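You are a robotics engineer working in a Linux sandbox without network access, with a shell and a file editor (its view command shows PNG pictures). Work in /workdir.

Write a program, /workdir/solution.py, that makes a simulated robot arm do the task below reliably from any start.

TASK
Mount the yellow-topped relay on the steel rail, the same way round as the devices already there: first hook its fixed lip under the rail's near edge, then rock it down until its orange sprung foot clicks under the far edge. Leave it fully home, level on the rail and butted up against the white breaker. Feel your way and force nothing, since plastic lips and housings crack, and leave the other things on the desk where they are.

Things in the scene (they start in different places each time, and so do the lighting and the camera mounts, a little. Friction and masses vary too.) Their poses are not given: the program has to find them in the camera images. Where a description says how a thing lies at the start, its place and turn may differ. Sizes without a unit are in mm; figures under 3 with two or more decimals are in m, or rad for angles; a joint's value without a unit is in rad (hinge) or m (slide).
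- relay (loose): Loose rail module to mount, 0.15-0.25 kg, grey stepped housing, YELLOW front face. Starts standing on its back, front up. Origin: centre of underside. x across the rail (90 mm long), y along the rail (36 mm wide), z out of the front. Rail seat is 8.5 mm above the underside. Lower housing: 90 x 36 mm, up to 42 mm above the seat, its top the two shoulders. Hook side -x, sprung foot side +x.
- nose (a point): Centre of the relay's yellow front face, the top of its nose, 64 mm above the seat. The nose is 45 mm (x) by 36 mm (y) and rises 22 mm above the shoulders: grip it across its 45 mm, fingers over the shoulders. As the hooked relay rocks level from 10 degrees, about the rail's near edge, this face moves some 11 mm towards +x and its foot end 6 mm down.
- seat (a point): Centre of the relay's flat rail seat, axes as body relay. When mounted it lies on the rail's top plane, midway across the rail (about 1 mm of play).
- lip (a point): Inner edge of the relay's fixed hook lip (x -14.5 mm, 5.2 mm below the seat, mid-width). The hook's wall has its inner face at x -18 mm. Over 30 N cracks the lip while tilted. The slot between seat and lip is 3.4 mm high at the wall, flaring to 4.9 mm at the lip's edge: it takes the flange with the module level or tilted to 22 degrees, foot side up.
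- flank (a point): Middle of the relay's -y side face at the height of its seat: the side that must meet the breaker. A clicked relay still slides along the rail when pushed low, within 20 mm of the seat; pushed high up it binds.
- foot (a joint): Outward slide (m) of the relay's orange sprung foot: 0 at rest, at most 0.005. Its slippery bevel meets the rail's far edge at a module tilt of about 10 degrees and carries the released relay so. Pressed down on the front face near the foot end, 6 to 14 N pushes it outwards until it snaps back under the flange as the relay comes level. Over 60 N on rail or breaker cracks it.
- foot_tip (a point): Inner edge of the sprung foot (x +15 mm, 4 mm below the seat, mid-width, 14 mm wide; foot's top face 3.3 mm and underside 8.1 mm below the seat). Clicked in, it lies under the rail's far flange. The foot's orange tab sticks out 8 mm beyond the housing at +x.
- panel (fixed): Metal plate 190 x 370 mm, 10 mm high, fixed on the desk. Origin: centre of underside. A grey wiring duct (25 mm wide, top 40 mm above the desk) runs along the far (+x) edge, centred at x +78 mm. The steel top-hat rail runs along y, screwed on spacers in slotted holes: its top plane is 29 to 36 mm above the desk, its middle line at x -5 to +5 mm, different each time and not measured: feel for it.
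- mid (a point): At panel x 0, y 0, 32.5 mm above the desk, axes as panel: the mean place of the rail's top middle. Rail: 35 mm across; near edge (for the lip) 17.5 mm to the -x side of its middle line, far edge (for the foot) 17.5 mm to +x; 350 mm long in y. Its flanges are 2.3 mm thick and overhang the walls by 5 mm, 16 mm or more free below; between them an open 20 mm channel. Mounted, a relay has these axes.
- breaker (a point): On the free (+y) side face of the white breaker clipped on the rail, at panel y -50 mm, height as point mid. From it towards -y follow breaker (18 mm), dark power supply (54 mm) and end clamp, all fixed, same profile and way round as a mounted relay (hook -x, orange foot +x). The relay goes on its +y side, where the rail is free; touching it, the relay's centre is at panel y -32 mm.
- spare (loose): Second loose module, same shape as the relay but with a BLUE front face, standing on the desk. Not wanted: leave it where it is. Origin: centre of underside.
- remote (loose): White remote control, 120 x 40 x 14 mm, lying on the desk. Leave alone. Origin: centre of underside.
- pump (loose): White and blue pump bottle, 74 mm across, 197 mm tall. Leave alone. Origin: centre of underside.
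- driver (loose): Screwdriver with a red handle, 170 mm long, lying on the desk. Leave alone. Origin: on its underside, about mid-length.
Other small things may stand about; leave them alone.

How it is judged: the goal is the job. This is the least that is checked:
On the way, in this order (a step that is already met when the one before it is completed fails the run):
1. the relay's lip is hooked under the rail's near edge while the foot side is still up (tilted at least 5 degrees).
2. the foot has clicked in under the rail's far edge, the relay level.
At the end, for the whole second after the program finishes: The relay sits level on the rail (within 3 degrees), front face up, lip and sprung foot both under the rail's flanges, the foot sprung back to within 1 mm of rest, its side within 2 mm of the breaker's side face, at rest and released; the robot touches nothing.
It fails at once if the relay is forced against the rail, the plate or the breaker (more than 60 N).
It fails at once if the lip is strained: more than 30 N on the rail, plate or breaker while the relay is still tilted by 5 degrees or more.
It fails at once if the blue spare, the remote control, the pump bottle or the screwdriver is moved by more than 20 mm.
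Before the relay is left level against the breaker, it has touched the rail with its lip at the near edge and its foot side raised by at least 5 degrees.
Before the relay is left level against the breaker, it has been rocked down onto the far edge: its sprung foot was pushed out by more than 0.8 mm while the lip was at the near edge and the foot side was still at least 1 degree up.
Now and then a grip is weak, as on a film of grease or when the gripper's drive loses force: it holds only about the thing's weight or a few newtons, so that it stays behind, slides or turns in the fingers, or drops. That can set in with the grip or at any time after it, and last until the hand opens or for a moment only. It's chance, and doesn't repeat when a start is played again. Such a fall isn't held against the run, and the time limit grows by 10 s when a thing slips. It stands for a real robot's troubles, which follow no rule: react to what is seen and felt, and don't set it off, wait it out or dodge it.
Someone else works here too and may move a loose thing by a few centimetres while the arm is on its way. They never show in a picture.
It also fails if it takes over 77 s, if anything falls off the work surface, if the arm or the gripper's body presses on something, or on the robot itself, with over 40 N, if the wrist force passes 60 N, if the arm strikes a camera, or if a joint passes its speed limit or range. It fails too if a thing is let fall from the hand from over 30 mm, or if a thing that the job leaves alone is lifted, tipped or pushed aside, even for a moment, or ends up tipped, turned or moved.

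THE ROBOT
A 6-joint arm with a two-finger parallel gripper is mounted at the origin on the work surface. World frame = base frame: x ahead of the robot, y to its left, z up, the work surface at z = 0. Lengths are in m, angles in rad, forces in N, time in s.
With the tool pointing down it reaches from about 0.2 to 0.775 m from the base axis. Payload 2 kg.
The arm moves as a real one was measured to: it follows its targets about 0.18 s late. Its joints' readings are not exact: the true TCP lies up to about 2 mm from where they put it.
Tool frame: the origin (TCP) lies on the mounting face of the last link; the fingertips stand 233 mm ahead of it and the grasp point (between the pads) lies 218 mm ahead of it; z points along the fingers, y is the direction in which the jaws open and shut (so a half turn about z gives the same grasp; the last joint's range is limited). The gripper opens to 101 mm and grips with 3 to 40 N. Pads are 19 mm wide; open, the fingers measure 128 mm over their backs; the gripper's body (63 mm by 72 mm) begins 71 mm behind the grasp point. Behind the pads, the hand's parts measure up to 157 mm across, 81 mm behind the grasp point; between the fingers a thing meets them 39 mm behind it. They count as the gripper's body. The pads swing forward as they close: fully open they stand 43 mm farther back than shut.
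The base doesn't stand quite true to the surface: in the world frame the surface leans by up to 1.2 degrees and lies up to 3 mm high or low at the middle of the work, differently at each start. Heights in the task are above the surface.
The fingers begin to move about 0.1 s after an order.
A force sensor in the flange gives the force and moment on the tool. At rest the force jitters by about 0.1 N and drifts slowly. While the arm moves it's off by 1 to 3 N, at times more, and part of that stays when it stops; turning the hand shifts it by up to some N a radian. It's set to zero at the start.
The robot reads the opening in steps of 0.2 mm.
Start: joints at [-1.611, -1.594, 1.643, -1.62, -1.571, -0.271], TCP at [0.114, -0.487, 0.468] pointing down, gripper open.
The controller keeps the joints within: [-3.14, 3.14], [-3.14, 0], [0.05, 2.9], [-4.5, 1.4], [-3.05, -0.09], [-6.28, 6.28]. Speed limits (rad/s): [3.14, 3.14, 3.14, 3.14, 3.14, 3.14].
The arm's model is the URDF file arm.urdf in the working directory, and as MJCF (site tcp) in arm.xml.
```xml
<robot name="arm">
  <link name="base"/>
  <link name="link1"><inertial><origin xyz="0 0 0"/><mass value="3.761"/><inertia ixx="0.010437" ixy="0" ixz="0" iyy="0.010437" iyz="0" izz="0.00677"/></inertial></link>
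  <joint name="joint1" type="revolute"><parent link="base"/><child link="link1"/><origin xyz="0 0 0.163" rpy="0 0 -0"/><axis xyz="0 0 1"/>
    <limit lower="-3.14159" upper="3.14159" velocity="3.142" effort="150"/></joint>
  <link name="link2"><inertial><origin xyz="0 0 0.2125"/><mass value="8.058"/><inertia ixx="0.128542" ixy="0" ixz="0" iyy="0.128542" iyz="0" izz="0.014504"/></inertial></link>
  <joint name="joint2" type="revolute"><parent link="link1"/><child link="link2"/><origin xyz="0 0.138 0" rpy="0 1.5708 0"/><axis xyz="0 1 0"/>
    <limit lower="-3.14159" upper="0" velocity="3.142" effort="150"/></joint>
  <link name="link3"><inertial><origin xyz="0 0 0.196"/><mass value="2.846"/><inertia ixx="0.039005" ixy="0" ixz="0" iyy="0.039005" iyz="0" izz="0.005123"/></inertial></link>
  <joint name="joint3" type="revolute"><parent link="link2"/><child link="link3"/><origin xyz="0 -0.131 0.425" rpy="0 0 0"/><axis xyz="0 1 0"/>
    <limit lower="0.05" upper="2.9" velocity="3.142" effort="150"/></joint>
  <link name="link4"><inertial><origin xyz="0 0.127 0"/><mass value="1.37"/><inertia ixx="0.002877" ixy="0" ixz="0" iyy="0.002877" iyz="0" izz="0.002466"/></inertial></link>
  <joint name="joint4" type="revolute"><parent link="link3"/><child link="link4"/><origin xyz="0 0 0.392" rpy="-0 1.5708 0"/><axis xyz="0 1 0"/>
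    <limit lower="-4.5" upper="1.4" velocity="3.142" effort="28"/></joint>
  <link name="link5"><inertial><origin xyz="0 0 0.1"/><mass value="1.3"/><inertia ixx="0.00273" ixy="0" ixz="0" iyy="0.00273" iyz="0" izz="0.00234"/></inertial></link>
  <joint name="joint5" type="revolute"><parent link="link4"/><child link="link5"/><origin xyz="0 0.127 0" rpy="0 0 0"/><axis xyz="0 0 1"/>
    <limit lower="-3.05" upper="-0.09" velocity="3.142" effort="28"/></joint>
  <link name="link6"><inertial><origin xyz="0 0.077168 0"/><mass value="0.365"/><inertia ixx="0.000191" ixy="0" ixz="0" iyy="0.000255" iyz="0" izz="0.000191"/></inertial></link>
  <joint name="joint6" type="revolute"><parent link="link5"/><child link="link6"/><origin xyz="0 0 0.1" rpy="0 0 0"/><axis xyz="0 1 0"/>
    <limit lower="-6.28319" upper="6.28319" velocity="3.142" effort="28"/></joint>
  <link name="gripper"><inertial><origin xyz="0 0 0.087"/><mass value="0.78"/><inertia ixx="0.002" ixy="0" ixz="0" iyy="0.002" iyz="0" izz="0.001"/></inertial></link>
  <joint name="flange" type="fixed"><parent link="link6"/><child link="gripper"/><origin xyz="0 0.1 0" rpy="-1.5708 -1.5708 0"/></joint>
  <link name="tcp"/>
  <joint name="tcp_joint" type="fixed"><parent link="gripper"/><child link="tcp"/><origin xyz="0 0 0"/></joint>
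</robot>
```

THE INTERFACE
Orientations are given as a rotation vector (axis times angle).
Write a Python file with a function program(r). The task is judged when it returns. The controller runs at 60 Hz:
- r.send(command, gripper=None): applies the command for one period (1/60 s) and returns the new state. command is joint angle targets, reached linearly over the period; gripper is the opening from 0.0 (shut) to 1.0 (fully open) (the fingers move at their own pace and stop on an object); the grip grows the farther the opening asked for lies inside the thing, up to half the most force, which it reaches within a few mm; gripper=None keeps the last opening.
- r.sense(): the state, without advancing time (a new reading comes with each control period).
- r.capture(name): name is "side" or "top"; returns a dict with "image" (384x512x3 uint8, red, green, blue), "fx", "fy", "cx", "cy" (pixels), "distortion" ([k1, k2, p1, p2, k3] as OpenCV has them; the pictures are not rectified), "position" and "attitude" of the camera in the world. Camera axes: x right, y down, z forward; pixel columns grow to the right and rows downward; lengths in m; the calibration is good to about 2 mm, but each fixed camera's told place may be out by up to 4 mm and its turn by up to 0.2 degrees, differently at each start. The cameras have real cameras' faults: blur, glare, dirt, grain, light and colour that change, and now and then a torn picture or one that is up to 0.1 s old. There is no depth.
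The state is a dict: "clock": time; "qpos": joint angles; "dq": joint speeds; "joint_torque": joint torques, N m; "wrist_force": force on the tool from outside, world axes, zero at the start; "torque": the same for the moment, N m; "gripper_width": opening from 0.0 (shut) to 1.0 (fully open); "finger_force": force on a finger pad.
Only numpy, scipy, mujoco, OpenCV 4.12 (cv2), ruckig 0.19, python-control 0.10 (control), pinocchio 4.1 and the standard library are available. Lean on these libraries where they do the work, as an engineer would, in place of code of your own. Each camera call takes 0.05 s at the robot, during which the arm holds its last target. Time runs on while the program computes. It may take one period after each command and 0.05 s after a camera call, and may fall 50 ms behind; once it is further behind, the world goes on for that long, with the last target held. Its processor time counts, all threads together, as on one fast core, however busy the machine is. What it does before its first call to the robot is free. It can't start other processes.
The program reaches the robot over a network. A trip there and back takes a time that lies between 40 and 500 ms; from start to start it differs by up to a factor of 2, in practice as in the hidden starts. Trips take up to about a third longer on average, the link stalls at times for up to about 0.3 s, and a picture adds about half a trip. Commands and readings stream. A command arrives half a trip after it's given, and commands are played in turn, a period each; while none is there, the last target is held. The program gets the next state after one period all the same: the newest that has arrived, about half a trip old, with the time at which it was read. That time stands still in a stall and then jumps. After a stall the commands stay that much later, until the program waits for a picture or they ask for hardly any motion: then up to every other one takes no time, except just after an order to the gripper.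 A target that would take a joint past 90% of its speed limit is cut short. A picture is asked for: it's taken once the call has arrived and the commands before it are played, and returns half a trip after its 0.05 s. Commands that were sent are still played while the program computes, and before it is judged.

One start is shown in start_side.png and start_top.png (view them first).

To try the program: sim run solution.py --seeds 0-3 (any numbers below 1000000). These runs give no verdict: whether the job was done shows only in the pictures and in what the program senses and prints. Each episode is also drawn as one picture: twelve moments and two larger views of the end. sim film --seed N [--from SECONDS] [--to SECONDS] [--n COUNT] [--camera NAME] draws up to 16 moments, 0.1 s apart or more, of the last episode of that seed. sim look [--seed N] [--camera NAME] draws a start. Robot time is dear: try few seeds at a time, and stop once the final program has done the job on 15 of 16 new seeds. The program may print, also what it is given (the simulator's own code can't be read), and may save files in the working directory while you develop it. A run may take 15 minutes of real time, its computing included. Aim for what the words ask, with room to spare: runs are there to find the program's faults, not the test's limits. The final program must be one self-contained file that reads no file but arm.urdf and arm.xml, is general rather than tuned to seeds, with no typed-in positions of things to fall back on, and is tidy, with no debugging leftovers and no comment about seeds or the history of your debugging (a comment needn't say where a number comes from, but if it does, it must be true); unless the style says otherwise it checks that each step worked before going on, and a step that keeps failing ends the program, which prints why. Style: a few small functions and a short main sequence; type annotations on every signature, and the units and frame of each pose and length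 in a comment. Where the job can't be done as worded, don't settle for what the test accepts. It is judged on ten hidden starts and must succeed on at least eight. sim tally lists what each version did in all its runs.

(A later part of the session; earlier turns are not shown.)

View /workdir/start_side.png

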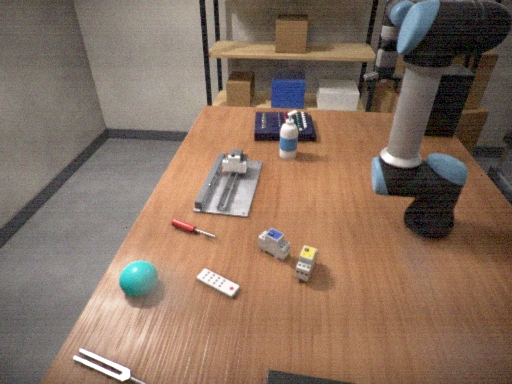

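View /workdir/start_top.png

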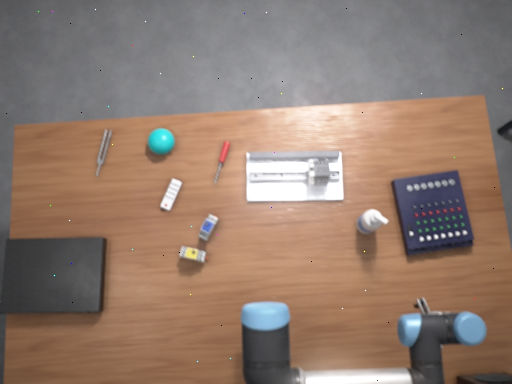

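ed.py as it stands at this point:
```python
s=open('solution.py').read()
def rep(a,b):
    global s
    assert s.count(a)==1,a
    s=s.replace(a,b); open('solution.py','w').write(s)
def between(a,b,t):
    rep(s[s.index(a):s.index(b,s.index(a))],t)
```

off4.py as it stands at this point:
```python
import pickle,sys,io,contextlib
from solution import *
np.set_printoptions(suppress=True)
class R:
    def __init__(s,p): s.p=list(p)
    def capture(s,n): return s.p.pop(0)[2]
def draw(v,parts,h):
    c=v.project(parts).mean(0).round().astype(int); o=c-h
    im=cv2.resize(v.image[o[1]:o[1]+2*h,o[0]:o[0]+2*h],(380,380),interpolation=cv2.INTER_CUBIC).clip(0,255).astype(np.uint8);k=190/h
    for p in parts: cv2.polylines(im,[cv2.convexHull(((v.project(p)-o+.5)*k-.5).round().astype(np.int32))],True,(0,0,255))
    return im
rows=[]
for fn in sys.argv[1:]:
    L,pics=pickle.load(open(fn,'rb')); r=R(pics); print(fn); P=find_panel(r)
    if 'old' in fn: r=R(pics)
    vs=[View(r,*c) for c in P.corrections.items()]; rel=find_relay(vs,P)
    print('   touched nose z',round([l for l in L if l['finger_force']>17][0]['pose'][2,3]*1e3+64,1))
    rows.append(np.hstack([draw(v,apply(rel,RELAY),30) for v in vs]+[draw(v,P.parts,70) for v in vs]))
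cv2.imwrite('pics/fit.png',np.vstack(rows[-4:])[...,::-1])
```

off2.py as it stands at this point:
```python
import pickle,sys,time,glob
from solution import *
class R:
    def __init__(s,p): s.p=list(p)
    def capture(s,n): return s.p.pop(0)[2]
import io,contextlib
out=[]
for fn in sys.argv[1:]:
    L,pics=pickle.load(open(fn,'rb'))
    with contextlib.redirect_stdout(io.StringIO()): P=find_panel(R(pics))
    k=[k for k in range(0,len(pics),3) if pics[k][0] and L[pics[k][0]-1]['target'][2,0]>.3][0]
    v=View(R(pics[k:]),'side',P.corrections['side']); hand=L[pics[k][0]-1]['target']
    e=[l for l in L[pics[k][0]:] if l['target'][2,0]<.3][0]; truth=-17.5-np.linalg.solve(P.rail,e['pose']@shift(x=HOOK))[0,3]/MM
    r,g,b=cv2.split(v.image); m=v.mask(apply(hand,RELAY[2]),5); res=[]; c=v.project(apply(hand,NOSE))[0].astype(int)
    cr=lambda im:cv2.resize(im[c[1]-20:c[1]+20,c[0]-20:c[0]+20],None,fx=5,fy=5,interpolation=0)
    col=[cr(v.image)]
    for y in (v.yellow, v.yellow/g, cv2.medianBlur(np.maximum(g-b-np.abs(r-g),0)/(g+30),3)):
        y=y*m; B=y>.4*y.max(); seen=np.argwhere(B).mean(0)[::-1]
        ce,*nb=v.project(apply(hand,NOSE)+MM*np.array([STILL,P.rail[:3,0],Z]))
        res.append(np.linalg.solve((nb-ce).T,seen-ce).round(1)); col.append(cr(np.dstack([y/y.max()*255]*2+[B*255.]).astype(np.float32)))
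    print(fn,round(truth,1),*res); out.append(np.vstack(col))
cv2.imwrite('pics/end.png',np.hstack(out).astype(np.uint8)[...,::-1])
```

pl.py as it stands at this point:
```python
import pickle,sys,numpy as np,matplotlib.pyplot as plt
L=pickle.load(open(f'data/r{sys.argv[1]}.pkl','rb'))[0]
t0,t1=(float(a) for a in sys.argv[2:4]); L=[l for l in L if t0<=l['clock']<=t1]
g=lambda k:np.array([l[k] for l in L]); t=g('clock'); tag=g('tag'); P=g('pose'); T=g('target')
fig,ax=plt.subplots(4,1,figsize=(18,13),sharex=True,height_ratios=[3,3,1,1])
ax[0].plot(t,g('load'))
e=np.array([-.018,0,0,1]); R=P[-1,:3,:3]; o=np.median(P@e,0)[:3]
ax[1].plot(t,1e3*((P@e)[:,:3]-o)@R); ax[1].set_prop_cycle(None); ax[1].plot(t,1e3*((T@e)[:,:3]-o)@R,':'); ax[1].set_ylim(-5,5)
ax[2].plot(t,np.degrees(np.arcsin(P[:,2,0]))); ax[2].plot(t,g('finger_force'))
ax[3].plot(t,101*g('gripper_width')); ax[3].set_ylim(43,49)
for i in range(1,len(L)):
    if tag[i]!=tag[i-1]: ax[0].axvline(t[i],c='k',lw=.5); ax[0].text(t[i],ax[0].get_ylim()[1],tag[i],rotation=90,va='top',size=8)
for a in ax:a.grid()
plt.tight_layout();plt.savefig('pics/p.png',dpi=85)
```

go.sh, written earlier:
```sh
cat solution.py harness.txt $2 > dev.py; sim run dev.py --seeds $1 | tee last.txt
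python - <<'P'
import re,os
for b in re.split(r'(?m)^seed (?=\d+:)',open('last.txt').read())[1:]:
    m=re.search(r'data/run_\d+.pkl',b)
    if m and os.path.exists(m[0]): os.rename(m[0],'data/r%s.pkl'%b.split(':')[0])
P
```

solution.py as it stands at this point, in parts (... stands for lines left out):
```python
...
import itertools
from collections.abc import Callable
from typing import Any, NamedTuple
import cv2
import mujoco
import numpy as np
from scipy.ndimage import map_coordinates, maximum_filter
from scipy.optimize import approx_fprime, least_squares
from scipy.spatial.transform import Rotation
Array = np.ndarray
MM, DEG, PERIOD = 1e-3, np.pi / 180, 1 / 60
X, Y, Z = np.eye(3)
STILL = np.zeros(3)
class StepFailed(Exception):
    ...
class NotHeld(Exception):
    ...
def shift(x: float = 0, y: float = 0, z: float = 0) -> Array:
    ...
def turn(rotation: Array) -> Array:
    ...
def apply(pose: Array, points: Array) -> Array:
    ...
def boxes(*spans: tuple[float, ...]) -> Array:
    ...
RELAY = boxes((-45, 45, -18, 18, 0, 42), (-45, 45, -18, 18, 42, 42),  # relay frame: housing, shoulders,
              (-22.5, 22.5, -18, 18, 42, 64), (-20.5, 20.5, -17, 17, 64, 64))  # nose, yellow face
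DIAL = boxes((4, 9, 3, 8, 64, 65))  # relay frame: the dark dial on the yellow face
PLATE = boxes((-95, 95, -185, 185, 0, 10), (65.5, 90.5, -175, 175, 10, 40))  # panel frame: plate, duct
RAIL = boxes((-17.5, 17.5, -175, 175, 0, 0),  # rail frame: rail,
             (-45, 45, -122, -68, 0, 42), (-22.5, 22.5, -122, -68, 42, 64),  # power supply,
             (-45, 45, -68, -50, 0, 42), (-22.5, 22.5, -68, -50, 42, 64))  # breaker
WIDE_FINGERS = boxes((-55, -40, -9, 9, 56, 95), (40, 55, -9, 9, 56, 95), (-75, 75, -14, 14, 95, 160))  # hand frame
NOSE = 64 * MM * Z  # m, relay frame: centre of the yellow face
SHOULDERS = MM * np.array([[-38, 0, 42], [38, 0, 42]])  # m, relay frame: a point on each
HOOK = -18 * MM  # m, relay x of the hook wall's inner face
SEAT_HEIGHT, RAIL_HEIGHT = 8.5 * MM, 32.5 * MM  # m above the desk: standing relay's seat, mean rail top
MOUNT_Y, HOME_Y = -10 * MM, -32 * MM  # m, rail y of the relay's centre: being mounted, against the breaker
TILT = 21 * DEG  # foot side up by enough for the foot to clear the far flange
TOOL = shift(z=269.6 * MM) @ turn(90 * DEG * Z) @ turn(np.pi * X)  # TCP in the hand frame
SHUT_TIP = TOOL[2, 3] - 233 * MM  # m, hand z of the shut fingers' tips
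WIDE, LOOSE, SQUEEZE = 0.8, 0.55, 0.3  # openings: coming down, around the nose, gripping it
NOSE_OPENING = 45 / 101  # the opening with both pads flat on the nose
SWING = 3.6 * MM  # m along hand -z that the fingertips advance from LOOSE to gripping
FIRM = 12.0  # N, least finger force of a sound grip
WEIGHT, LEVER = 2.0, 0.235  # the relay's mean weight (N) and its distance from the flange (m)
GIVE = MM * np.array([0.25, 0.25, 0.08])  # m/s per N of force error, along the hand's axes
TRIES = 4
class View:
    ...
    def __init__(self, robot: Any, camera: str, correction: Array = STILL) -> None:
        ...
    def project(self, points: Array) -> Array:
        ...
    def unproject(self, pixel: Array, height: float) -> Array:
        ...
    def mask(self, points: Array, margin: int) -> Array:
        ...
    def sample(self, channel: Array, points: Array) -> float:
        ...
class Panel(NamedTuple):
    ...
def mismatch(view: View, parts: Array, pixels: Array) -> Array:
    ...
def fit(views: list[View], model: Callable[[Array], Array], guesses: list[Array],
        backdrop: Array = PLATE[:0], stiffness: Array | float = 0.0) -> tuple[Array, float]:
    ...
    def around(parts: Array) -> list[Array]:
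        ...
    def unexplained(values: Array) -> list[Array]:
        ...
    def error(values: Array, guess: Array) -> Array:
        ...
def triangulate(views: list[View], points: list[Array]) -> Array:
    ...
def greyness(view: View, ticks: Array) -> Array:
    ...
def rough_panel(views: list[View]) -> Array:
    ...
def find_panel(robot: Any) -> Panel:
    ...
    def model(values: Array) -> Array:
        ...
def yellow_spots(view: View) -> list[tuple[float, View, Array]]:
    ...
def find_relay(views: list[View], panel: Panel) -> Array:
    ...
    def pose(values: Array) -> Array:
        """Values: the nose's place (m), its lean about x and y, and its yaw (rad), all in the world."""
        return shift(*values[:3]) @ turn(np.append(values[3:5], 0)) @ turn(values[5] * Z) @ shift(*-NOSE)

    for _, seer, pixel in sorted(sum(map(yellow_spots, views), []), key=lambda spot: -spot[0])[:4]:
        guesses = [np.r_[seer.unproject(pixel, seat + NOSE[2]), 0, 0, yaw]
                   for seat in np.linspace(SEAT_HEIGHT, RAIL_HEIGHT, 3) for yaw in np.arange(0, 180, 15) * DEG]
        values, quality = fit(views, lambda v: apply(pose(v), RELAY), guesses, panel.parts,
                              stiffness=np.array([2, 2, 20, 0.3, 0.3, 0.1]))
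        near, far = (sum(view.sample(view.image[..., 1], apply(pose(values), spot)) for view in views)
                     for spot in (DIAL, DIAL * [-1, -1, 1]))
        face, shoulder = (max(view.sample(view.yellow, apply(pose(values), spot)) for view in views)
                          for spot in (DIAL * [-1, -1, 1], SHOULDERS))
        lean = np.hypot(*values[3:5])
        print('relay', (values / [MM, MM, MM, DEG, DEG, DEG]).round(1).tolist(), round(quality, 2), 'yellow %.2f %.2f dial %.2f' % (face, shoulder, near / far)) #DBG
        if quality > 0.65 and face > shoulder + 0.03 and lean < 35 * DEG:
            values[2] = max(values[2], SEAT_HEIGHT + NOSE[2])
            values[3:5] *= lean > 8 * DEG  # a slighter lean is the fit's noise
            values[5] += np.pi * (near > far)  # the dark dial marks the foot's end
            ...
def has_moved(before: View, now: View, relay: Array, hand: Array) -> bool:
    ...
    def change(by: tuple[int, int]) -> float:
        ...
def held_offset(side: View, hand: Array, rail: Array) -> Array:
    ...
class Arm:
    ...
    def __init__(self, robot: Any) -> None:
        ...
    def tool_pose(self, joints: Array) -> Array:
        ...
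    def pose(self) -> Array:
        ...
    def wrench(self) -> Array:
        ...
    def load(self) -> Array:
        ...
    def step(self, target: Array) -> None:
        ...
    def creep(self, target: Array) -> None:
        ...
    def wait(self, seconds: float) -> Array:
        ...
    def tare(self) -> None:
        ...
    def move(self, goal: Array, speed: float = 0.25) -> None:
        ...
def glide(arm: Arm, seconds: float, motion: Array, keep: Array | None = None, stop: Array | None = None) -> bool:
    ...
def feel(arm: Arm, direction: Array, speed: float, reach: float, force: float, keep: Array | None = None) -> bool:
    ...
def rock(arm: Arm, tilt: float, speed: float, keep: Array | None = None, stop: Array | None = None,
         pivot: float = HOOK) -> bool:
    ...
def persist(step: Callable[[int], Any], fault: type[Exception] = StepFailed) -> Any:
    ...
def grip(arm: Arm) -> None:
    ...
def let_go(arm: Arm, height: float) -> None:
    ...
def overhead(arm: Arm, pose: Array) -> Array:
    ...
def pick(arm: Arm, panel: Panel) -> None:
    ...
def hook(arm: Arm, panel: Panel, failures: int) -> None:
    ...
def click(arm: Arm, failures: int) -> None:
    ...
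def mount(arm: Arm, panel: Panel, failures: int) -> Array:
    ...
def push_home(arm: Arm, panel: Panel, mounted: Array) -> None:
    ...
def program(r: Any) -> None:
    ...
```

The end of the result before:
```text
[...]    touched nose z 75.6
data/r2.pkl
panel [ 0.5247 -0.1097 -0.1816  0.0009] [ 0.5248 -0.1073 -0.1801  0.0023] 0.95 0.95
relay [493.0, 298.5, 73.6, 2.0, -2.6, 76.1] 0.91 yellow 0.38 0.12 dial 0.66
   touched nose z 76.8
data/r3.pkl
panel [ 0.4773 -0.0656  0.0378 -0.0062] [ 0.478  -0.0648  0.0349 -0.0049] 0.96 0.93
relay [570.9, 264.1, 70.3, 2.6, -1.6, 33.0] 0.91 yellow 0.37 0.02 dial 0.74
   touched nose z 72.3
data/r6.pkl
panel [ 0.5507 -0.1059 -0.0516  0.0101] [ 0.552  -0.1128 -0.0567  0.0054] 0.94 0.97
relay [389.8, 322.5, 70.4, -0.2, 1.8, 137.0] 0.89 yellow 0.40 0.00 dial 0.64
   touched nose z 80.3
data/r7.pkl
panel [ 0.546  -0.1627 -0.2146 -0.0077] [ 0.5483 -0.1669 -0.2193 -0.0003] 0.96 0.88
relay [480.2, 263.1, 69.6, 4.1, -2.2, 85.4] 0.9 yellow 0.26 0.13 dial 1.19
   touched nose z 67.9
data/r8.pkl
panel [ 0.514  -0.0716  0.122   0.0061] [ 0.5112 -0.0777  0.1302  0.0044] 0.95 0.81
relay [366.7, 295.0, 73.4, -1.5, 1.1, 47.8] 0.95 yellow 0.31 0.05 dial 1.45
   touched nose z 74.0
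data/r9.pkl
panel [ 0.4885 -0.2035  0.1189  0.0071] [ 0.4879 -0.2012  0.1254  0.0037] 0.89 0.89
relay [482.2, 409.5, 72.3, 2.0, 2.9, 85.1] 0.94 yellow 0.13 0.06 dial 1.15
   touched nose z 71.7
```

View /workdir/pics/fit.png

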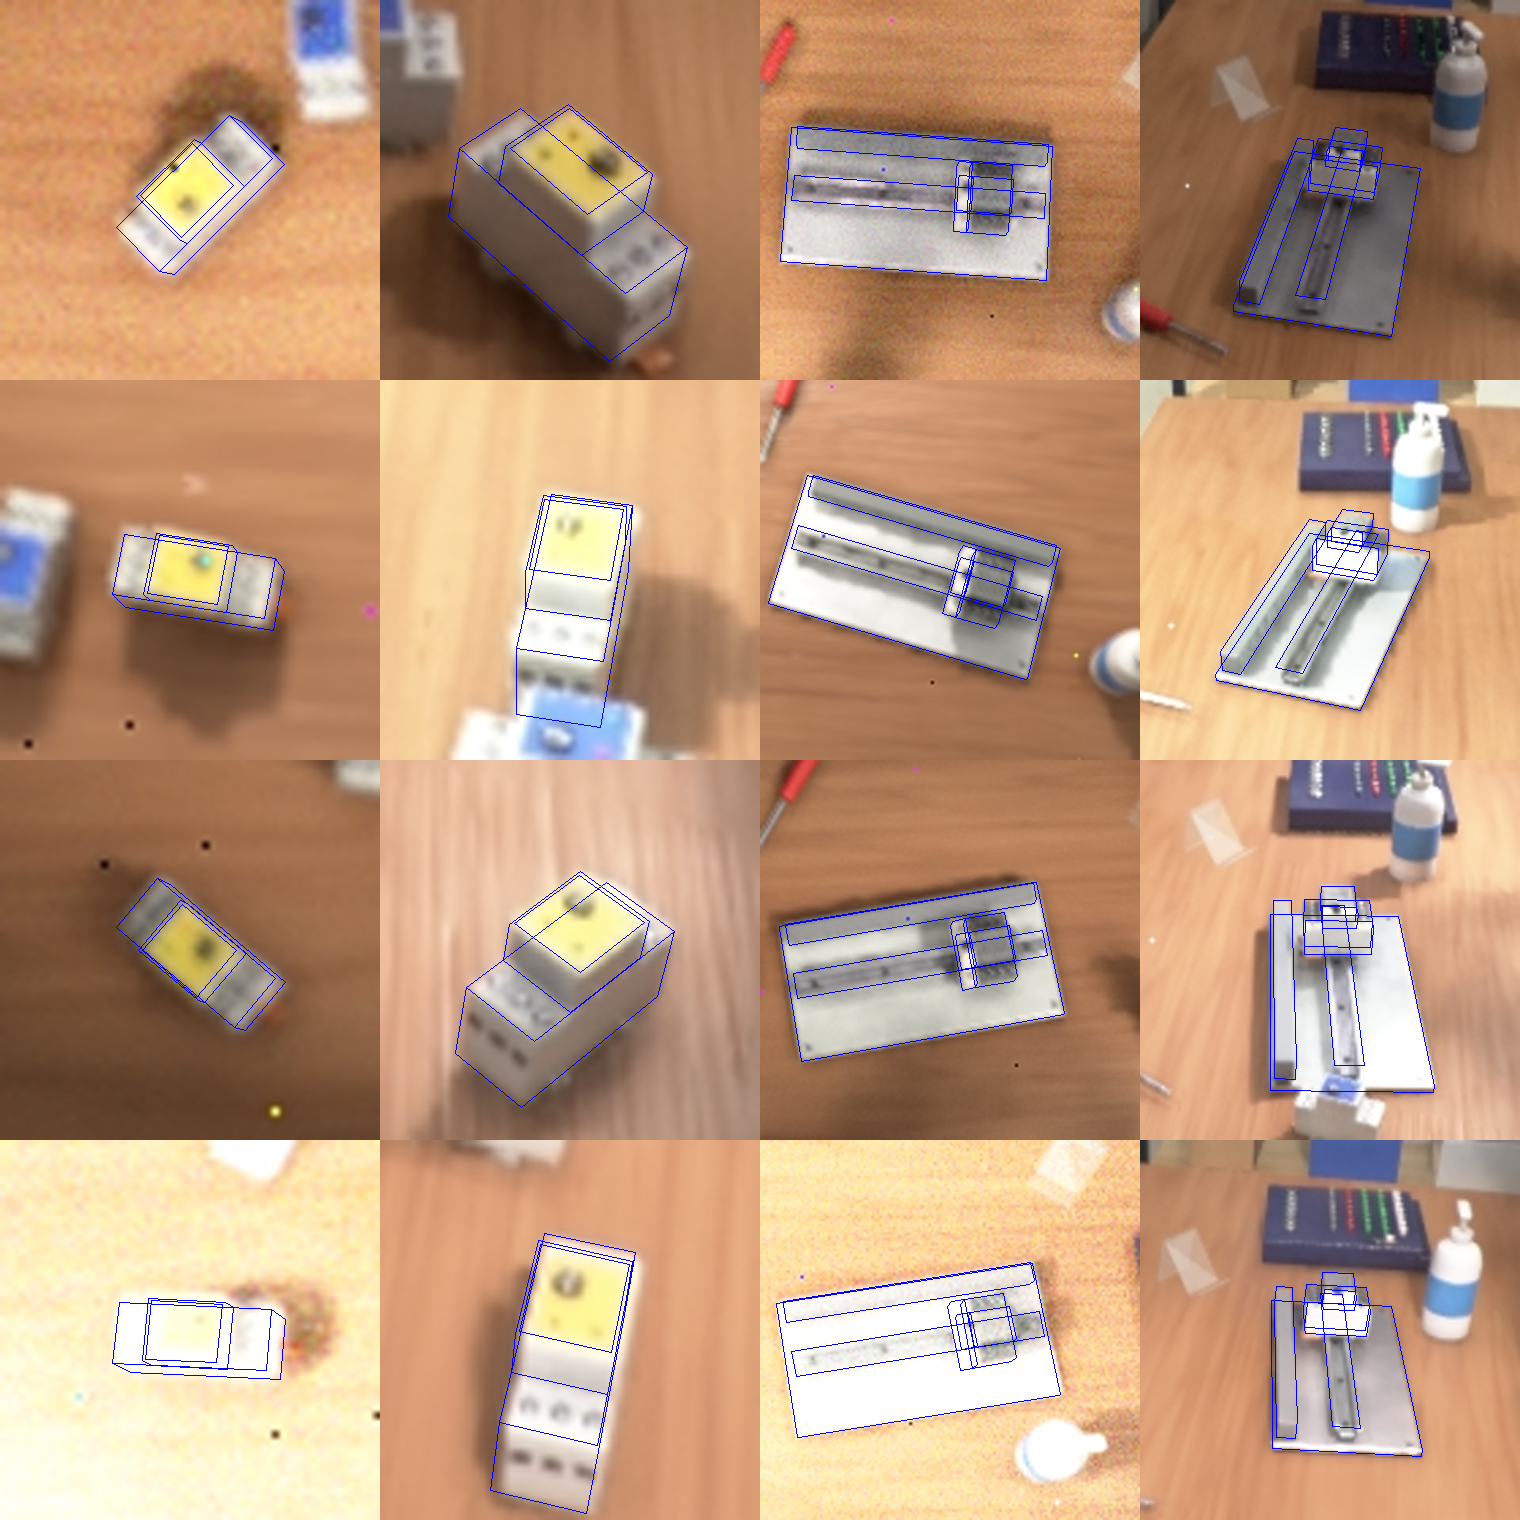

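```bash
cd /workdir; python - <<'E'
from ed import *
between('        face, shoulder =','        lean =','''        face, *shoulders = (sum(view.sample(view.yellow, apply(pose(values), spot)) for view in views)
                            for spot in (DIAL * [1, -1, 1], *SHOULDERS))
''')
rep('(face, shoulder,','(face, min(shoulders),')
rep('face > shoulder + 0.03','face > min(shoulders) + 0.05')
rep('''            values[3:5] *= lean > 8 * DEG  # a slighter lean is the fit's noise
''','''            on_plate = np.all(np.abs(apply(np.linalg.inv(panel.rail), values[:3]))[:2] < PLATE[0, -1, :2] + 30 * MM)
            values[3:5] *= on_plate and lean > 6 * DEG  # any other lean is the fit's noise
''')
E
sh go.sh 10-15 | grep -v -e "stop" -e drawn -e data/ -e t_end
```

```text
seed 10: ran (43.99 s, 0.33 s of it while the program computed)
  peaks (forces smoothed over 0.04 s; joint_speed as a share of its limit): {'wrist_N': 11.72, 'joint_speed': 0.66}
  printed:
    panel [ 0.5353 -0.1514 -0.1574  0.0056] [ 0.5354 -0.1551 -0.1547 -0.0092] 0.97 0.84
    relay [466.7, 251.9, 71.2, 4.6, 4.2, 74.8] 0.92 yellow 0.68 0.00 dial 1.27
    moved (0, 0) 1.0 0.01 585
    grip 44.6 19.4 [468.9 251.5  14.7] [-0.5  0.1  3.1]
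    face 60 74 0.35
    held [-1.6 -3.5]
    edge [-10.3 -10.   -1.1]
    latched True 2.6
    short 0.9
    The relay is latched on the rail and against the breaker.
seed 11: ran (39.94 s, 0.33 s of it while the program computed)
  peaks (forces smoothed over 0.04 s; joint_speed as a share of its limit): {'wrist_N': 17.05, 'joint_speed': 0.64}
  printed:
    panel [ 0.4096 -0.1731 -0.2138  0.0095] [ 4.202e-01 -1.794e-01 -1.998e-01 -1.000e-04] 0.66 0.74
    relay [413.4, 130.5, 66.9, -2.1, 1.2, 70.6] 0.93 yellow 0.51 0.02 dial 0.84
    moved (-1, 1) 0.88 0.51 619
    grip 44.7 18.2 [411.7 131.2   4. ] [0.5 1.1 5.2]
    face 100 72 0.15
    held [-21.3   5.2]
    edge [-19.1 -10.   -0.5]
    latched True 2.9
    short 4.0
    The relay is latched on the rail and against the breaker.
seed 12: ran (43.73 s, 0.28 s of it while the program computed)
  peaks (forces smoothed over 0.04 s; joint_speed as a share of its limit): {'wrist_N': 14.27, 'joint_speed': 0.6}
  printed:
    panel [ 0.4522  0.0013 -0.1422 -0.0033] [ 4.552e-01  1.000e-04 -1.318e-01 -2.000e-03] 0.95 0.8
    relay [461.4, 413.4, 69.9, -2.7, -0.9, 101.5] 0.88 yellow 0.74 0.04 dial 1.38
    moved (0, 0) 1.0 0.01 634
    grip 44.7 19.1 [463.7 413.8   5. ] [ 1.2 -0.   4.6]
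    face 103 90 0.38
    held [0.5 1.7]
    edge [-19.1 -10.1  -2.3]
    latched True 2.6
    short -1.2
    The relay is latched on the rail and against the breaker.
seed 13: ran (49.83 s, 0.42 s of it while the program computed)
  peaks (forces smoothed over 0.04 s; joint_speed as a share of its limit): {'wrist_N': 13.57, 'joint_speed': 0.59}; upsets: ['relay was moved 32 mm at 3.5 s']
  printed:
    panel [ 0.6039 -0.1778 -0.1066 -0.0022] [ 0.5991 -0.1836 -0.1037 -0.0023] 0.95 0.96
    relay [508.5, 267.9, 72.5, 0.6, 2.8, 57.3] 0.78 yellow 0.66 0.02 dial 0.72
    moved (-7, 7) 0.23 1.42 888
    Trying again: the relay has been moved.
    relay [490.2, 240.1, 72.6, 1.3, 1.2, 56.0] 0.94 yellow 0.66 0.03 dial 0.68
    moved (0, 0) 1.0 0.01 873
    grip 44.9 18.4 [488.8 241.4  12. ] [0.  0.3 6.1]
    face 48 67 0.3
    held [-1.   0.1]
    edge [-18.5 -10.2   1.8]
    latched True 3.1
    short -0.0
    The relay is latched on the rail and against the breaker.
seed 14: ran (50.21 s, 0.31 s of it while the program computed)
  peaks (forces smoothed over 0.04 s; joint_speed as a share of its limit): {'wrist_N': 11.9, 'joint_speed': 0.67}
  printed:
    panel [ 0.6619 -0.0542  0.1628  0.0059] [ 0.6667 -0.0591  0.1639  0.0015] 0.86 0.93
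    relay [474.0, 398.5, 68.5, -0.2, -2.0, 81.6] 0.89 yellow 0.66 0.03 dial 1.49
    moved (0, 0) 1.0 0.02 688
    grip 44.6 19.6 [476.2 398.2   5.1] [0.6 0.1 2.9]
    face 44 73 0.24
    held [-0.9 -0.7]
    edge [-17.9 -10.2   0.9]
    latched False 5.0
    Trying again: the foot has not clicked in.
    grip 44.6 19.6 [668.  -64.4  34.9] [-1.4  0.3  4.1]
    latched True 3.0
    short 0.6
    The relay is latched on the rail and against the breaker.
seed 15: ran (46.33 s, 0.28 s of it while the program computed)
  peaks (forces smoothed over 0.04 s; joint_speed as a share of its limit): {'wrist_N': 14.87, 'joint_speed': 0.61}
  printed:
    panel [ 0.5143 -0.1428 -0.2029 -0.0111] [ 0.5146 -0.1451 -0.2004 -0.0047] 0.96 0.83
    relay [450.9, 316.0, 72.2, 0.4, -2.7, 93.9] 0.92 yellow 0.74 0.03 dial 1.50
    moved (0, 0) 1.0 0.01 508
    grip 44.7 18.9 [453.2 316.2  11.6] [ 0.4 -0.5  4.2]
    face 64 74 0.3
    held [-3.8 -4.5]
    edge [ -6.8 -10.1  -7.1]
    latched True 3.1
    short -2.5
    The relay is latched on the rail and against the breaker.
6 run
```

```bash
cd /workdir; python off4.py data/r1[0125].pkl >/dev/null; python off2.py data/r1[0-5].pkl 2>/dev/null; python pl.py 14 18 42
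```

View /workdir/pics/fit.png

View /workdir/pics/end.png

View /workdir/pics/p.png

```text
data/r10.pkl -6.9 [-1.7 -3.9] [-4.5 -4.1] [-1.7 -3.9]
data/r11.pkl 1.7 [-16.    3.4] [-15.5   4. ] [-16.    3.4]
data/r12.pkl 1.8 [0.9 1.6] [-0.6  2.3] [0.9 1.6]
data/r13.pkl 1.2 [-0.4 -0.4] [-1.4  0.3] [-0.4 -0.4]
data/r14.pkl 0.5 [-1.2 -3.2] [ 0.6 -2.7] [-1.2 -3.2]
data/r15.pkl -10.5 [-4.1 -4.5] [ 2.6 -3.2] [-4.1 -4.5]
```

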